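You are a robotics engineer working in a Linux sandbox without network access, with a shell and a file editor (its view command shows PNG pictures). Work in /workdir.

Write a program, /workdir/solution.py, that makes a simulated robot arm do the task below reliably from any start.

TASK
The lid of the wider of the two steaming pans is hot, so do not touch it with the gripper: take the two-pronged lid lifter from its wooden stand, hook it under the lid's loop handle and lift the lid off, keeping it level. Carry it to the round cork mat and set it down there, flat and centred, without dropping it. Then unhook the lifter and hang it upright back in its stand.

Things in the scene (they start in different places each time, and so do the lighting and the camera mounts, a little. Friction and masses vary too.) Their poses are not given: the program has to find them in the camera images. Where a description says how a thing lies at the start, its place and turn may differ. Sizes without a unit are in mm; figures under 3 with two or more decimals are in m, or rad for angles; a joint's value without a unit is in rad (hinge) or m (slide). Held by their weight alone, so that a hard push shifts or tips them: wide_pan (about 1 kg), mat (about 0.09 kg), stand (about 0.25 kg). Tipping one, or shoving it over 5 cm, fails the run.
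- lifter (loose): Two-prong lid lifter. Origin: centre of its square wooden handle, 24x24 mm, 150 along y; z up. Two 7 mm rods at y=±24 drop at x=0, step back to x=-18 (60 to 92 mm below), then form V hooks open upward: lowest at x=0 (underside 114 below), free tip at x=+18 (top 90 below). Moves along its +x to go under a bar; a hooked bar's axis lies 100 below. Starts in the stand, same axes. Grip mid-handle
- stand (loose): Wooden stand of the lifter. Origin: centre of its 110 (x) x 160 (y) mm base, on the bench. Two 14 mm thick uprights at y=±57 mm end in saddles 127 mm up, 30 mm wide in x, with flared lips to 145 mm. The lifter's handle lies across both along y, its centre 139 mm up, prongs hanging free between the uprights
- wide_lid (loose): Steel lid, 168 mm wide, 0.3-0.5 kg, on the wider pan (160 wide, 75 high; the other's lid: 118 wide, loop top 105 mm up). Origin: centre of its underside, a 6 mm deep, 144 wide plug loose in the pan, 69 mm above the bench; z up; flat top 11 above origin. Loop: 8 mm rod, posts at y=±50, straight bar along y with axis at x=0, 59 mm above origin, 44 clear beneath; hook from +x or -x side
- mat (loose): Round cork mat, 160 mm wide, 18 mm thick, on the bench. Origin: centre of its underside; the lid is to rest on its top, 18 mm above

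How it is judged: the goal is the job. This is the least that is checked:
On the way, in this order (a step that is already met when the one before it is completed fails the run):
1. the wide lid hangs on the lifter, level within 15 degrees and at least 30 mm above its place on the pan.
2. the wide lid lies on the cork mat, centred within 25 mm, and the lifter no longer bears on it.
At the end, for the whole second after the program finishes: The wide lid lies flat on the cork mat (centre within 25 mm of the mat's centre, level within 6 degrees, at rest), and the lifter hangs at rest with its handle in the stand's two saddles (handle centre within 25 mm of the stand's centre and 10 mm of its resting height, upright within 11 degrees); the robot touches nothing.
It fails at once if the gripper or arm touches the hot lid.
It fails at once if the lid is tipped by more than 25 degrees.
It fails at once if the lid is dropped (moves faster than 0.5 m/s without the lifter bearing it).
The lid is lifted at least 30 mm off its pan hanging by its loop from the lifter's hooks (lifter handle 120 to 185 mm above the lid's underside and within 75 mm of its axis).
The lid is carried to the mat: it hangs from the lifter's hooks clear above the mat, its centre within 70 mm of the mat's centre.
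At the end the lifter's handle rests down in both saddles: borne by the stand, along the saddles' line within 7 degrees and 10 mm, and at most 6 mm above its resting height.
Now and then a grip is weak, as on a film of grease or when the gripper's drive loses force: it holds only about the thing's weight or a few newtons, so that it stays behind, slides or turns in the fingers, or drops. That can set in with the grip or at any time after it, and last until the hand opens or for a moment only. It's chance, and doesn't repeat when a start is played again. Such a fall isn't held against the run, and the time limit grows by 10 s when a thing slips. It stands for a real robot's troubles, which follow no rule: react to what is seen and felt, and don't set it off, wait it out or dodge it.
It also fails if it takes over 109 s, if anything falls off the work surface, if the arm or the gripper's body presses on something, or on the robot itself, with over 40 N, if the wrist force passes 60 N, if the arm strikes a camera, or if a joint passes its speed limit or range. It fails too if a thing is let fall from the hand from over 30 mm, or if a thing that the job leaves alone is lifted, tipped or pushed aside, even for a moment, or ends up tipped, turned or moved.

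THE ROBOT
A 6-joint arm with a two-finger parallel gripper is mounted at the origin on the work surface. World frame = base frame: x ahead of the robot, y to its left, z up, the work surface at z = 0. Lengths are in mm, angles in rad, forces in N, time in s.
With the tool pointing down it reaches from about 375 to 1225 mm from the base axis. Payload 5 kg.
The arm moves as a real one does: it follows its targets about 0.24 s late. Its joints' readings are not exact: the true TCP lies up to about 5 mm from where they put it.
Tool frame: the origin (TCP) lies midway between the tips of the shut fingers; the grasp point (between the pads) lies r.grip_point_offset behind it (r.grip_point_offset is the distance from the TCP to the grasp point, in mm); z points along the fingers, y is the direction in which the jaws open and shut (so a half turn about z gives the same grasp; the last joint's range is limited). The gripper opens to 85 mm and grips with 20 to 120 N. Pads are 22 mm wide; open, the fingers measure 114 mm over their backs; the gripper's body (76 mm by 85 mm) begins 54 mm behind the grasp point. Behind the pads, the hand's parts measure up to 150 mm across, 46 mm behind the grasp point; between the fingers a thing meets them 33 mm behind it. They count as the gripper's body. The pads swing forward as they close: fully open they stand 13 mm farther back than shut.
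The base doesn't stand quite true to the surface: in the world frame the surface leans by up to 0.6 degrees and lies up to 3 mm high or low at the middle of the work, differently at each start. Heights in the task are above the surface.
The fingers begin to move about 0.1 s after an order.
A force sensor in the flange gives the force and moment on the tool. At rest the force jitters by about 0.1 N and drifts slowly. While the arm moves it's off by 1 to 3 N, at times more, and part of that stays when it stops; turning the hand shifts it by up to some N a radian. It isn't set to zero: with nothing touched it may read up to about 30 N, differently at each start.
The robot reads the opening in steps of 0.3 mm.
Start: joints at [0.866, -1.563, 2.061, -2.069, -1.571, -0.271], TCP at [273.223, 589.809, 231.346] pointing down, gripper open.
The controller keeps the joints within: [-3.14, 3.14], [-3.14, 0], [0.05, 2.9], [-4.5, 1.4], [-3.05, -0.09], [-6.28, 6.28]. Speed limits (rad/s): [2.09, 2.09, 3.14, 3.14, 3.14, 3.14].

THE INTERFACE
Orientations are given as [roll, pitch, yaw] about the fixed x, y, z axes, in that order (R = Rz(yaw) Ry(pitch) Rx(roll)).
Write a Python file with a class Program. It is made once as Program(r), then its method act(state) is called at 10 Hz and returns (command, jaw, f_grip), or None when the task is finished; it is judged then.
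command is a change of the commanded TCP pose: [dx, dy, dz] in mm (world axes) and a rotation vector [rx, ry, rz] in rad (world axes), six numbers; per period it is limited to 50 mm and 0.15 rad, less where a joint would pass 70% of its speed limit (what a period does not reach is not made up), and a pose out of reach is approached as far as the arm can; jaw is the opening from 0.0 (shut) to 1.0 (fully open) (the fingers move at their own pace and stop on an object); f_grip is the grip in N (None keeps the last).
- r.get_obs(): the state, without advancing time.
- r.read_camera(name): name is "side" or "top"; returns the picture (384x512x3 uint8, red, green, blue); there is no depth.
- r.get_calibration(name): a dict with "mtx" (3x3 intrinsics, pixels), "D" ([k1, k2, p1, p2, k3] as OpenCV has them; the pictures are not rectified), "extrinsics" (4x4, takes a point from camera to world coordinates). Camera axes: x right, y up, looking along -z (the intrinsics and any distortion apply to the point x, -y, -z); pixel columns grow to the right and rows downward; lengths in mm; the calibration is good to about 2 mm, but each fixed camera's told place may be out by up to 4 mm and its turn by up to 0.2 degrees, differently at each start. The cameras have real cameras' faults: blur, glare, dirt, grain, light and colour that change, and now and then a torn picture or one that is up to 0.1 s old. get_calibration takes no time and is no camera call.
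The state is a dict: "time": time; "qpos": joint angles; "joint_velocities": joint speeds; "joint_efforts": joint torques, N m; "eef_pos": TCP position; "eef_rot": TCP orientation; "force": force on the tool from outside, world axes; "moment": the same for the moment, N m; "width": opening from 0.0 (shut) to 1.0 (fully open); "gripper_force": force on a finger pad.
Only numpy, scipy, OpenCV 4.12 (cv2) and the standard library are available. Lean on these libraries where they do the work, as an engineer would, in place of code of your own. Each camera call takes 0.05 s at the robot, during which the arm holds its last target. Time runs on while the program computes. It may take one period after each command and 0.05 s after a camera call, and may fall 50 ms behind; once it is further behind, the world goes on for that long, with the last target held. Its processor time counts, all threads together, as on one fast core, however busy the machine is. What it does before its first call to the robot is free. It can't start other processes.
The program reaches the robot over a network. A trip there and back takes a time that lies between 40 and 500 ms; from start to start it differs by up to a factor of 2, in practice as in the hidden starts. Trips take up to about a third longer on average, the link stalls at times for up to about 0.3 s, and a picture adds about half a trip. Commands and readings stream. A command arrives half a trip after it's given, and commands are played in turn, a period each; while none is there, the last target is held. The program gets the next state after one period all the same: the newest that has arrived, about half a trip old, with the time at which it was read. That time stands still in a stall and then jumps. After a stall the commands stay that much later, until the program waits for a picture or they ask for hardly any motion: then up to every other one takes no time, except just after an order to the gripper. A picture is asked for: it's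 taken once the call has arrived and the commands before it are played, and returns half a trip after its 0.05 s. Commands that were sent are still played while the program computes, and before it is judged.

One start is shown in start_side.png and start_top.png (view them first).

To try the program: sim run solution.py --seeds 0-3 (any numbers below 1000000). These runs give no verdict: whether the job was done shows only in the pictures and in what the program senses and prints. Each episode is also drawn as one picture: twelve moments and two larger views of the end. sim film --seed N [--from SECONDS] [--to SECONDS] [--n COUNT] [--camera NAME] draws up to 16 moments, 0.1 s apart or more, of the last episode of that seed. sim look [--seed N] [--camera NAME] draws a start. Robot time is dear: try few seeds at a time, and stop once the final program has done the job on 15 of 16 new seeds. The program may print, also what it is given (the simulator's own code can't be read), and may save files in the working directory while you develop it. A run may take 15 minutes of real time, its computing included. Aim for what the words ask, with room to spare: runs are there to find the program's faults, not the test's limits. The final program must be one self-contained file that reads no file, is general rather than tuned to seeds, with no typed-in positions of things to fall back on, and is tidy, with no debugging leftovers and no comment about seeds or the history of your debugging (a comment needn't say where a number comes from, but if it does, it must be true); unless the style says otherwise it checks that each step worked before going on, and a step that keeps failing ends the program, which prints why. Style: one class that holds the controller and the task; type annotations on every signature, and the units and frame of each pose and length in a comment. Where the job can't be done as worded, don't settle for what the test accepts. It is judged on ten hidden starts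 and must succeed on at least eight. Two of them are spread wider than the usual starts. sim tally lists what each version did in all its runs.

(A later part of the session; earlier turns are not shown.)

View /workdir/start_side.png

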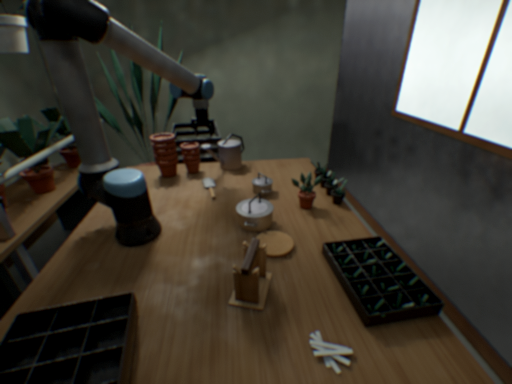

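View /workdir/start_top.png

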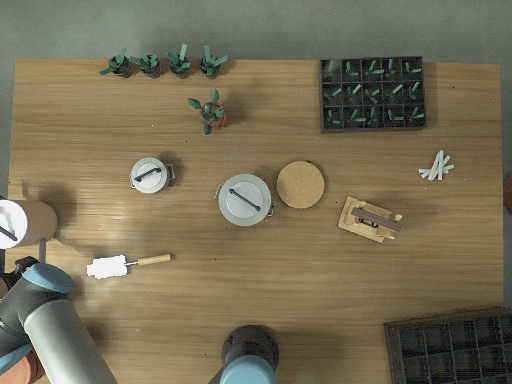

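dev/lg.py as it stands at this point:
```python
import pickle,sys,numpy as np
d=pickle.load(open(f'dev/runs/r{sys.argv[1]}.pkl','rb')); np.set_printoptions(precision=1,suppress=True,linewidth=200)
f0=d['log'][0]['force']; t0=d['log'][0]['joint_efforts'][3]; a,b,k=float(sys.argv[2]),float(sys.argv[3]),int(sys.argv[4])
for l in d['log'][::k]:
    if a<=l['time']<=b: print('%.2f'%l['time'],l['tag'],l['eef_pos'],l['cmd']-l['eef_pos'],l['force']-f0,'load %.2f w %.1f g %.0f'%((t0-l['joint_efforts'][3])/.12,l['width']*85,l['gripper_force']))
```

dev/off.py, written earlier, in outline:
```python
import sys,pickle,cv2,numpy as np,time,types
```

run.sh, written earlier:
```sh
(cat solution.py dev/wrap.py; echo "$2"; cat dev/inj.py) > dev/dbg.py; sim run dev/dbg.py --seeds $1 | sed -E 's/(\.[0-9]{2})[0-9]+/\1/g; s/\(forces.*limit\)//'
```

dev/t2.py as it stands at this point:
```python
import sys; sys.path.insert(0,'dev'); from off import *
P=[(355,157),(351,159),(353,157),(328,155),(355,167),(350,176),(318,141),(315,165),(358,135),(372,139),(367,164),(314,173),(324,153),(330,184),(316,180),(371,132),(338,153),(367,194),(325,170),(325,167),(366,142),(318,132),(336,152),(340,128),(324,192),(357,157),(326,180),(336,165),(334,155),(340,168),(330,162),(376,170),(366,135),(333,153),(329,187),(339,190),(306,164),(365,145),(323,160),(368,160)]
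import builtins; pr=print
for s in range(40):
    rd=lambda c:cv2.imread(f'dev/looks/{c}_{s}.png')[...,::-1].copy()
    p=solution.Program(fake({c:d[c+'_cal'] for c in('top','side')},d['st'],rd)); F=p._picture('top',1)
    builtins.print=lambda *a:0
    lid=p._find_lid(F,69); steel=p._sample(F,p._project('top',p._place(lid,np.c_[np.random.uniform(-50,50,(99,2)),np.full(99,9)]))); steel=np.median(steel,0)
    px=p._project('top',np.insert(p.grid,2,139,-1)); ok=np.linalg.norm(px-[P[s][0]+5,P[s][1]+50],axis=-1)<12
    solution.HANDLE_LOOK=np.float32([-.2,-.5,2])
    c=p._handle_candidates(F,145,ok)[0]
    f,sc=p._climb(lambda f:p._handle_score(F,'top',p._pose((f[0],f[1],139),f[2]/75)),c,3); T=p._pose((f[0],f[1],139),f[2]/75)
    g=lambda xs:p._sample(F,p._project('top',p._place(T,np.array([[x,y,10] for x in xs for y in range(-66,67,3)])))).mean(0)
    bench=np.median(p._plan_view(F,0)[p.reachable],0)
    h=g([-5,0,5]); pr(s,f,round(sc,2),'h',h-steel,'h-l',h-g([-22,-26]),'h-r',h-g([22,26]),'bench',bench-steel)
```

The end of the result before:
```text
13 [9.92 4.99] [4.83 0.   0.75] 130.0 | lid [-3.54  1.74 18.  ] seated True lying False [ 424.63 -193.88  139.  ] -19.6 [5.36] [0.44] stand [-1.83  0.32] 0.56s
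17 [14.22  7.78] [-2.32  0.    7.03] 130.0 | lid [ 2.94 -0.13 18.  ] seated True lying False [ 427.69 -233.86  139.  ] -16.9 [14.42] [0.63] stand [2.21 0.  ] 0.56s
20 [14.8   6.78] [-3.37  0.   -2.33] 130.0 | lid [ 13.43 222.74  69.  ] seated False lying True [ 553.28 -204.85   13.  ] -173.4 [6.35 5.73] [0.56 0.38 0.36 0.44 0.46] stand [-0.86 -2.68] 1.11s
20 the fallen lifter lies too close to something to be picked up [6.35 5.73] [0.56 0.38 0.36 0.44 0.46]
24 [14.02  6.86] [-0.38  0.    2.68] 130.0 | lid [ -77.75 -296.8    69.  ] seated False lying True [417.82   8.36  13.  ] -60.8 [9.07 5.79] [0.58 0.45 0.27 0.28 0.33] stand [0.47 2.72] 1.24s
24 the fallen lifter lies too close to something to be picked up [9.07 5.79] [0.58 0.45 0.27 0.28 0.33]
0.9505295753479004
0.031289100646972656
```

```bash
cd /workdir; sh dev/run.sh 25 "START=lambda s:'unhook' in s.tag and s._apart(s._held(),s.lid)>25; LEN=100; OPEN=23.87"; python3 dev/lg.py 28 28 40 3
```

```text
seed 25: ran (52.41 s, 1.33 s of it while the program computed)
  peaks : {'wrist_N': 7.28, 'joint_speed': 0.33}
  printed:
    log /workdir/dev/runs/r28.pkl
    prongs 12.2 [-2  0  3]
    prongs 14.3 [-3  0  6]
    unhook at lid z 21.4 weight 4.06 t 27.2
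    INJECT 29.42 [408.17   4.24 128.45]
    The grip gives way at 30.5 s: gripping afresh.
    prongs 30.5 [-1  0 -2]
    prongs 40.2 [-4  0 -1]
    survey 48.7 lid-mat [-3.63 -0.89 18.  ] lifter [ 453.18 -349.46  139.  ] [ 1.   -0.07] True False
    Done: the lid lies on the mat and the lifter hangs in its stand.
seed 25 drawn, picture: /workdir/pics/film_31_25.png
1 run
28.12 round/carry_lid/unhook/unhook/arrive/settle [436.4   6.  134.3] [ 0.1 -0.  -5.8] [-1.   1.7 -1.4] load 0.84 w 23.5 g 30
28.43 round/carry_lid/unhook/unhook/arrive/settle [436.3   6.  128.9] [ 0.2 -0.1 -0.4] [-1.4 -0.6 -1.3] load 1.84 w 23.5 g 30
28.71 round/carry_lid/unhook/unhook/arrive [436.3   6.  128.4] [-14.5  -0.9   0.1] [-0.1  0.3 -1.7] load 1.75 w 23.5 g 30
29.02 round/carry_lid/unhook/unhook/arrive [429.    5.5 128.4] [-23.3  -1.4   0.1] [-0.2  1.1 -1.4] load 1.75 w 23.5 g 30
29.32 round/carry_lid/unhook/unhook/arrive [413.9   4.6 128.4] [-21.8  -1.3   0.1] [ 0.8 -0.6 -1.8] load 2.26 w 23.5 g 30
29.62 round/carry_lid/unhook/unhook/arrive/settle [398.6   3.7 128.4] [-6.6 -0.4  0.1] [-0.8  0.7 -1.7] load 3.59 w 23.5 g 30
29.92 round/carry_lid/unhook/unhook/arrive/settle [392.7   3.4 128.4] [-0.6 -0.1  0.2] [-0.6 -0.4 -1.4] load 2.63 w 23.7 g 17
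30.23 round/carry_lid/unhook/unhook/arrive/settle [391.9   3.4 128.4] [0.3 0.  3.9] [-0.2  0.1 -1.8] load 0.75 w 24.0 g 9
30.52 round/carry_lid/unhook/unhook/arrive/settle [392.    3.4 131.3] [ 0.2 -0.   1. ] [-0.1 -0.6 -1.1] load 2.72 w 24.0 g 9
31.22 round/carry_lid/unhook/unhook/regrip/lower [392.1   3.5 132. ] [ 0.  -0.1 -3.8] [-0.6 -0.1 -1.4] load 2.88 w 24.0 g 9
31.52 round/carry_lid/unhook/unhook/regrip/lower [392.    3.4 129.6] [ 0.  -0.1 -4.1] [-0.7  0.  -1.1] load 2.59 w 24.0 g 9
31.82 round/carry_lid/unhook/unhook/regrip/lower [391.9   3.4 126.2] [ 0.2 -0.1 -0.7] [-1.3 -0.  -2.4] load 1.93 w 24.0 g 9
32.12 round/carry_lid/unhook/unhook/regrip [391.9   3.4 125.4] [ 0.2 -0.1 -1.3] [-1.3 -0.3 -2.3] load 2.35 w 24.0 g 9
32.42 round/carry_lid/unhook/unhook/regrip/close/settle [392.1   3.3 125.1] [-0.   0.  -2.4] [-1.  -0.1  1.2] load 0.62 w 42.0 g 0
32.73 round/carry_lid/unhook/unhook/regrip/close [392.    3.3 123.1] [ 0.  -0.  -0.4] [-0.1  0.   1.5] load -0.04 w 42.0 g 0
33.02 round/carry_lid/unhook/unhook/regrip/close [392.1   3.3 122.8] [ 0. -0. -0.] [-0.3 -0.4  1.7] load -0.02 w 32.6 g 0
33.32 round/carry_lid/unhook/unhook/regrip/close [392.2   3.2 122.8] [-0.1  0.1 -0.1] [ 0.1 -0.3  2.2] load -2.69 w 23.5 g 35
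33.62 round/carry_lid/unhook/unhook/regrip/arrive [392.2   3.2 122.9] [-0.1  0.1  7.7] [-0.  -0.4  2.4] load -2.98 w 23.5 g 35
33.92 round/carry_lid/unhook/unhook/regrip/arrive/settle [391.9   3.4 126.5] [ 0.2 -0.1  6.2] [-1.   0.1 -1.8] load 2.27 w 23.5 g 35
34.21 round/carry_lid/unhook/unhook/regrip/arrive/settle [391.9   3.4 131.6] [ 0.1 -0.1  1.1] [-0.8  0.  -1.3] load 3.06 w 23.5 g 35
34.52 round/carry_lid/unhook/unhook/arrive [391.9   3.4 132.4] [-2.4 -0.2  0.3] [-1.1 -0.2 -0.7] load 2.28 w 23.5 g 35
34.82 round/carry_lid/unhook/unhook/arrive/settle [391.2   3.4 132.5] [-4.2 -0.3  0.2] [-0.7 -0.2 -1. ] load 1.86 w 23.5 g 35
35.11 round/carry_lid/unhook/unhook/arrive/settle [387.7   3.1 132.5] [-0.7 -0.1  0.2] [-0.3 -0.5 -1.6] load 2.41 w 23.5 g 35
35.42 round/carry_lid/unhook/unhook [387.    3.1 132.6] [ 0.1 -0.1 11.4] [ 0.1 -0.1 -2. ] load 0.94 w 23.5 g 35
35.71 round/carry_lid/unhook/unhook [386.9   3.1 138.2] [ 0.2 -0.1 17. ] [-1.  -0.7 -1.6] load 1.84 w 23.5 g 35
36.02 round/carry_lid/unhook/unhook [386.9   3.1 149.1] [ 0.1 -0.1 13.6] [ 0.1 -0.4 -2.5] load 2.26 w 23.5 g 35
36.28 round/carry_lid/unhook/unhook [387.    3.1 158.7] [ 0.1 -0.   4. ] [-1.4 -0.8 -2.1] load 3.88 w 23.5 g 35
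36.62 round/carry_lid/unhook/unhook/weigh [386.9   3.1 162.2] [ 0.1 -0.1  0.5] [-0.7  0.1 -1.9] load 2.80 w 23.5 g 35
36.92 round/hang_lifter/rise [386.9   3.1 162.5] [ 0.2 -0.1  3.9] [-0.6  0.1 -1.5] load 2.44 w 23.5 g 35
37.23 round/hang_lifter/rise [386.8   3.1 162.8] [ 0.2 -0.1 51.7] [-0.3  0.  -1.9] load 1.49 w 23.5 g 35
37.51 round/hang_lifter/rise [387.    3.1 179.8] [ 0.1 -0.  82.9] [-0.1  0.9 -2.9] load -1.14 w 23.5 g 35
37.82 round/hang_lifter/arrive [387.7   2.7 230. ] [ 4.6 -8.5 36.3] [ 0.5  0.8 -1.1] load 4.84 w 23.5 g 35
37.98 round/hang_lifter/arrive [387.6   2.7 251.5] [ 28.4 -55.7  14.8] [-0.3  0.1 -1.6] load 7.10 w 23.5 g 35
38.42 round/hang_lifter/arrive [397.7 -15.6 265.7] [  40.8 -100.     0.6] [ 0.3  0.9 -1.2] load 5.36 w 23.5 g 35
38.73 round/hang_lifter/arrive [420.  -62.6 266.4] [  33.7 -123.2   -0.1] [-1.6 -0.3 -2.8] load 2.50 w 23.5 g 35
39.01 round/hang_lifter/arrive [ 440.1 -121.5  266.5] [  20.1 -141.9   -0.2] [-0.6  1.  -2. ] load 1.92 w 23.5 g 35
39.31 round/hang_lifter/arrive [ 454.6 -192.2  266.5] [   2.8 -142.4   -0.2] [ 0.6  1.7 -3.7] load 1.92 w 23.5 g 35
39.62 round/hang_lifter/arrive/settle [ 460.2 -272.   266.5] [ -4.4 -77.6  -0.2] [ 1.2 -0.5 -1.2] load 1.29 w 23.5 g 35
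39.92 round/hang_lifter/arrive/settle [ 457.6 -332.   266.3] [ -1.8 -17.6   0. ] [-0.3 -1.6 -1.4] load 0.49 w 23.5 g 35
```

```bash
cd /workdir; python3 -m pyflakes solution.py 2>/dev/null; sim run solution.py --seeds 1000-1007 | sed -E 's/\(forces.*limit\)//'
```

```text
seed 1000: ran (50.18 s, 1.32 s of it while the program computed)
  peaks : {'wrist_N': 7.78, 'joint_speed': 0.33}
  printed:
    Done: the lid lies on the mat and the lifter hangs in its stand.
seed 1001: ran (50.84 s, 1.16 s of it while the program computed)
  peaks : {'wrist_N': 6.68, 'joint_speed': 0.34}
  printed:
    Done: the lid lies on the mat and the lifter hangs in its stand.
seed 1002: ran (47.27 s, 1.36 s of it while the program computed)
  peaks : {'wrist_N': 6.98, 'joint_speed': 0.33}
  printed:
    Done: the lid lies on the mat and the lifter hangs in its stand.
seed 1003: ran (48.36 s, 1.18 s of it while the program computed)
  peaks : {'wrist_N': 6.51, 'joint_speed': 0.32}
  printed:
    Done: the lid lies on the mat and the lifter hangs in its stand.
seed 1004: ran (47.09 s, 1.22 s of it while the program computed)
  peaks : {'wrist_N': 7.97, 'joint_speed': 0.34}
  printed:
    Done: the lid lies on the mat and the lifter hangs in its stand.
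seed 1005: ran (49.94 s, 1.29 s of it while the program computed)
  peaks : {'wrist_N': 7.07, 'joint_speed': 0.34}
  printed:
    Done: the lid lies on the mat and the lifter hangs in its stand.
seed 1006: ran (47.48 s, 1.28 s of it while the program computed)
  peaks : {'wrist_N': 6.66, 'joint_speed': 0.33}
  printed:
    Done: the lid lies on the mat and the lifter hangs in its stand.
seed 1007: ran (45.48 s, 1.26 s of it while the program computed)
  peaks : {'wrist_N': 7.71, 'joint_speed': 0.33}
  printed:
    Done: the lid lies on the mat and the lifter hangs in its stand.
seed 1000 drawn, picture: /workdir/pics/film_39_1000.png
seed 1001 drawn, picture: /workdir/pics/film_39_1001.png
seed 1002 drawn, picture: /workdir/pics/film_39_1002.png
seed 1003 drawn, picture: /workdir/pics/film_39_1003.png
seed 1004 drawn, picture: /workdir/pics/film_39_1004.png
seed 1005 drawn, picture: /workdir/pics/film_39_1005.png
seed 1006 drawn, picture: /workdir/pics/film_39_1006.png
seed 1007 drawn, picture: /workdir/pics/film_39_1007.png
8 run
```

```bash
cd /workdir; sim run solution.py --seeds 1008-1015 | sed -E 's/\(forces.*limit\)//' | grep -v drawn; sim tally | tail -4; python3 -c "
import cv2,glob,numpy as np
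ims=[]
for s in range(1000,1016):
    a=cv2.imread(glob.glob(f'pics/film_*_{s}.png')[0]); im=np.hstack([cv2.resize(a[770:970,110:490],None,fx=1.6,fy=1.6,interpolation=cv2.INTER_CUBIC),cv2.resize(a[875:1050,820:995],(320,320),interpolation=cv2.INTER_CUBIC)]); cv2.putText(im,str(s),(5,20),0,.7,(0,255,255),2); ims.append(im)
for k,n in enumerate('ab'): cv2.imwrite(f'dev/{n}.png',np.vstack([np.hstack(ims[i:i+2]) for i in range(8*k,8*k+8,2)]))"
```

View /workdir/dev/a.png

View /workdir/dev/b.png

```text
seed 1008: ran (47.88 s, 1.4 s of it while the program computed)
  peaks : {'wrist_N': 6.3, 'joint_speed': 0.34}
  printed:
    Done: the lid lies on the mat and the lifter hangs in its stand.
seed 1009: ran (46.31 s, 1.37 s of it while the program computed)
  peaks : {'wrist_N': 8.07, 'joint_speed': 0.35}
  printed:
    Done: the lid lies on the mat and the lifter hangs in its stand.
seed 1010: ran (47.98 s, 1.27 s of it while the program computed)
  peaks : {'wrist_N': 6.42, 'joint_speed': 0.37}
  printed:
    Done: the lid lies on the mat and the lifter hangs in its stand.
seed 1011: ran (50.35 s, 1.22 s of it while the program computed)
  peaks : {'wrist_N': 8.02, 'joint_speed': 0.33}
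  printed:
    Done: the lid lies on the mat and the lifter hangs in its stand.
seed 1012: ran (47.28 s, 1.25 s of it while the program computed)
  peaks : {'wrist_N': 6.39, 'joint_speed': 0.34}
  printed:
    Done: the lid lies on the mat and the lifter hangs in its stand.
seed 1013: ran (50.08 s, 1.38 s of it while the program computed)
  peaks : {'wrist_N': 6.53, 'joint_speed': 0.32}
  printed:
    Done: the lid lies on the mat and the lifter hangs in its stand.
seed 1014: ran (48.88 s, 1.22 s of it while the program computed)
  peaks : {'wrist_N': 7.98, 'joint_speed': 0.35}
  printed:
    Done: the lid lies on the mat and the lifter hangs in its stand.
seed 1015: ran (47.54 s, 1.38 s of it while the program computed)
  peaks : {'wrist_N': 7.7, 'joint_speed': 0.34}
  printed:
    Done: the lid lies on the mat and the lifter hangs in its stand.
8 run
version 12, dev/dbg.py: 1 runs, on seeds 4; peak wrist force 11 N, highest fall 107 mm, largest shift of a thing to be left alone 3 mm
version 13, dev/dbg.py: 1 runs, on seeds 12; peak wrist force 8 N, highest fall 2 mm, largest shift of a thing to be left alone 0 mm
version 14, dev/dbg.py: 1 runs, on seeds 25; peak wrist force 7 N, highest fall 1 mm, largest shift of a thing to be left alone 0 mm
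version 15, solution.py as it stands: 16 runs, on seeds 1000-1015; peak wrist force 8 N, highest fall 4 mm, largest shift of a thing to be left alone 0 mm
```

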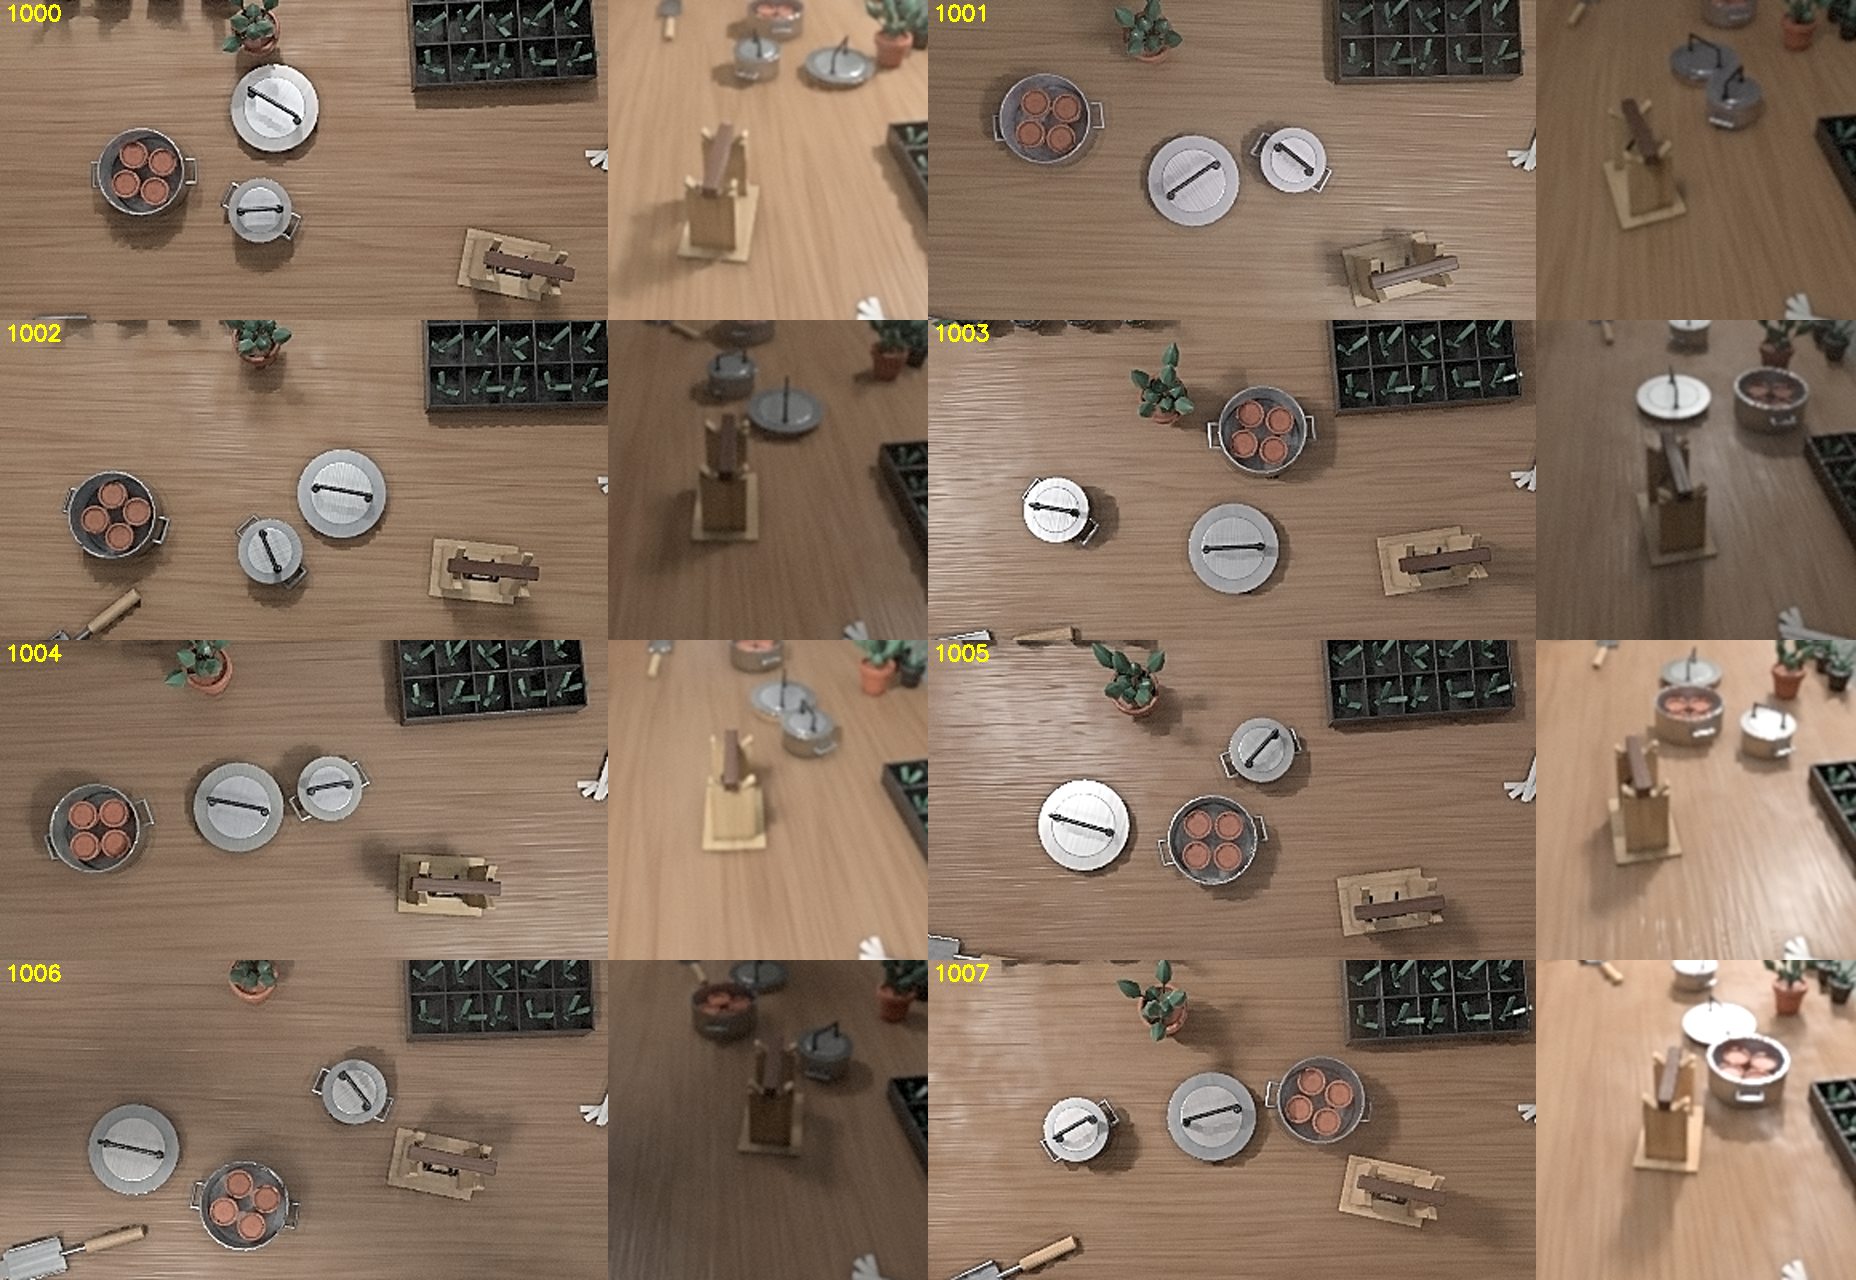

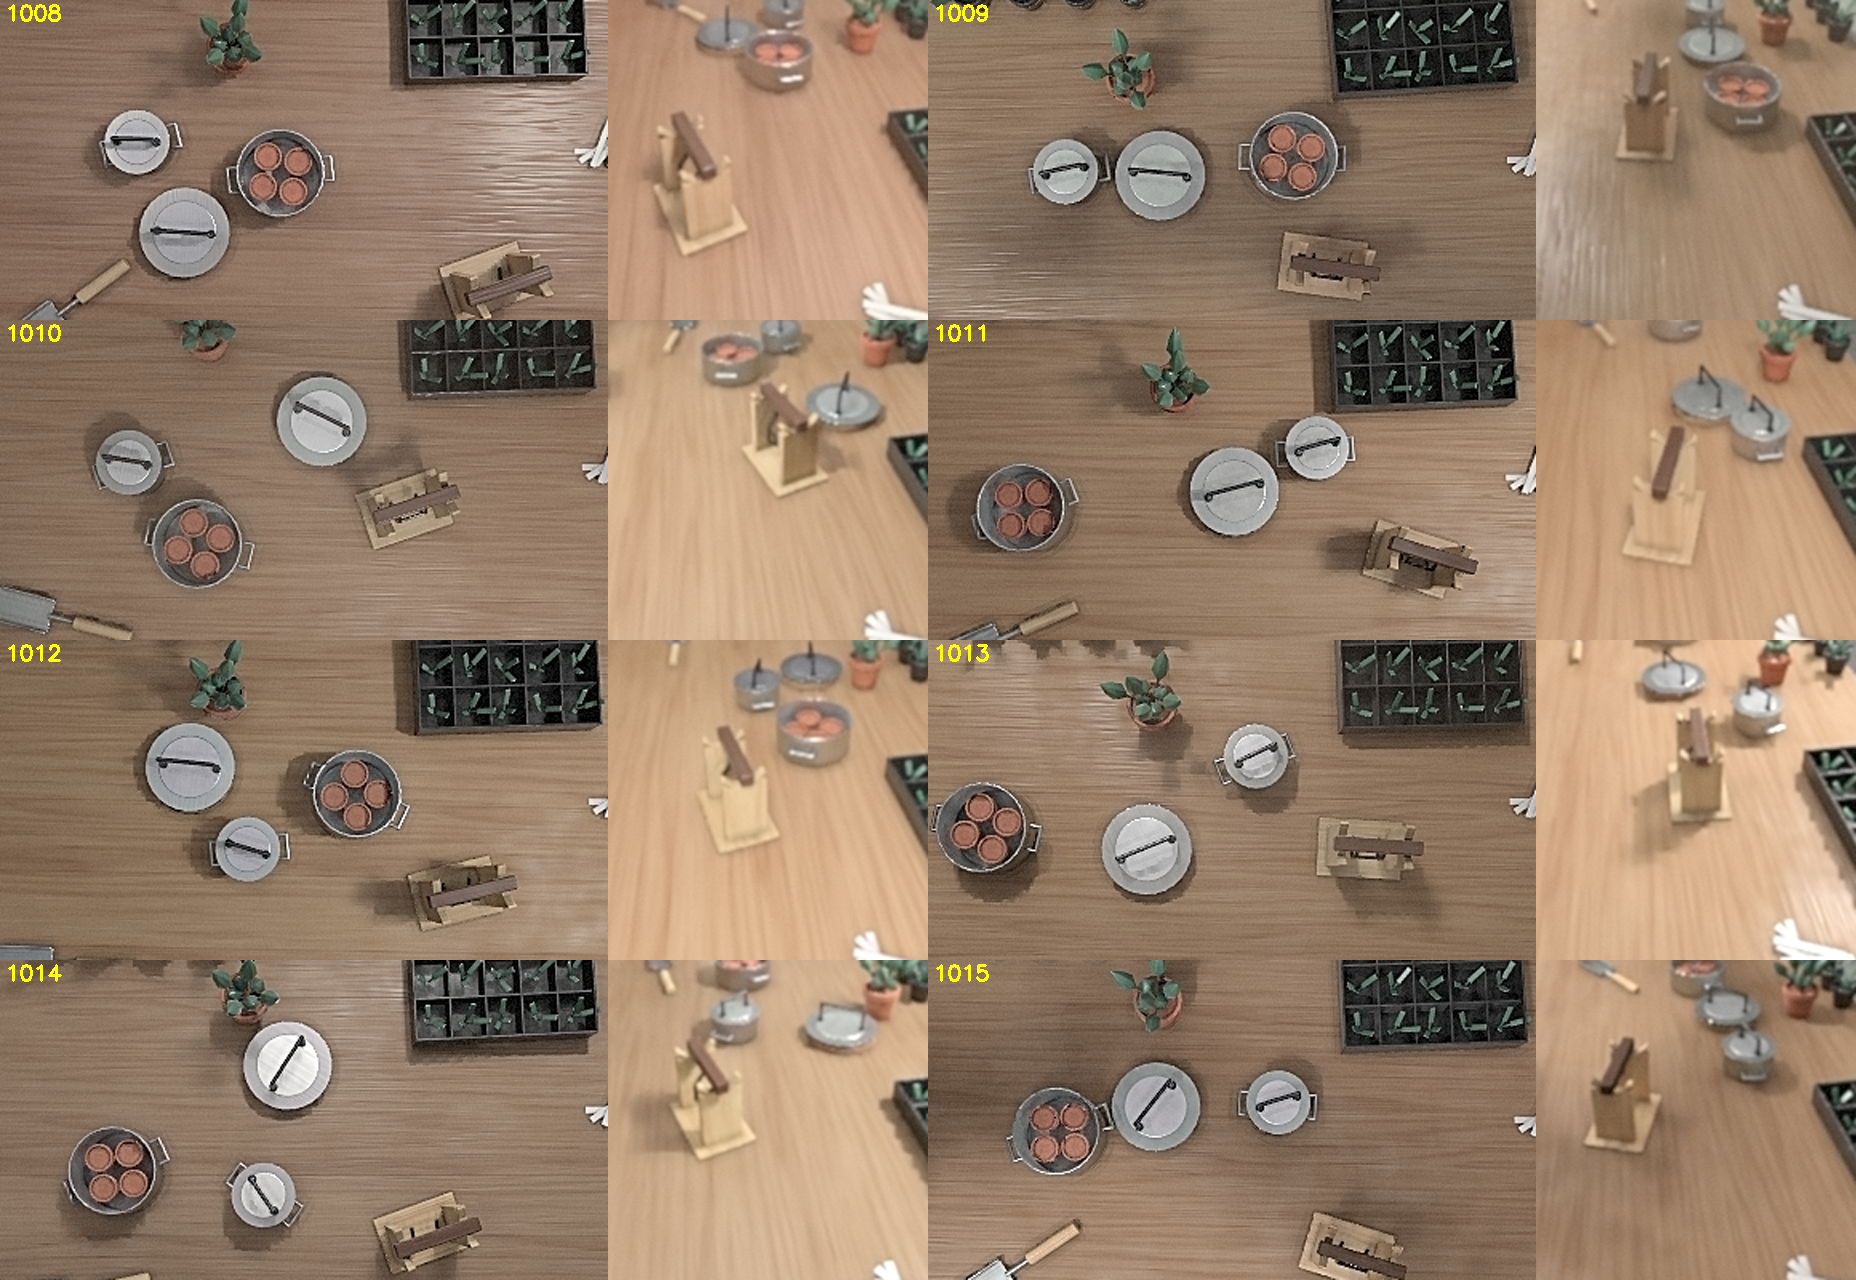

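```bash
cd /workdir; for s in 1009 1011 1015 1007 1000 1014; do f=$(sim look --seed $s --camera top | awk '{print $2}'); mv $f dev/looks/top_$s.png;  f=$(sim look --seed $s --camera side | awk '{print $2}'); mv $f dev/looks/side_$s.png; done
cat > dev/t3.py <<'E'
import sys; sys.path.insert(0,'dev'); from off import *
ims=[]
for s in [1009,1011,1015,1007,1000,1014,34,38,22,29,33,27]:
    rd=lambda c:cv2.imread(f'dev/looks/{c}_{s}.png')[...,::-1].copy()
    p=solution.Program(fake({c:d[c+'_cal'] for c in('top','side')},d['st'],rd)); p._look(p._survey_start)
    g=np.stack(np.meshgrid(np.arange(130,-130,-.6),np.arange(130,-130,-.6),indexing='ij'),-1)+p.mat[:2,3]
    im=cv2.remap(rd('top')[...,::-1].copy(),p._project('top',np.insert(g,2,55,-1)).astype(np.float32),None,cv2.INTER_CUBIC)
    cv2.circle(im,(217,217),140,(0,0,255),1); cv2.putText(im,str(s),(5,20),0,.7,(0,255,255),2); ims.append(im)
cv2.imwrite('dev/a.png',np.vstack([np.hstack(ims[i:i+4]) for i in range(0,12,4)]))
E
python3 dev/t3.py; sim film --seed 1015 --from 24 --to 30 --n 16 --camera side
```

View /workdir/dev/a.png

```text
picture: /workdir/pics/part_2_1015.png
```

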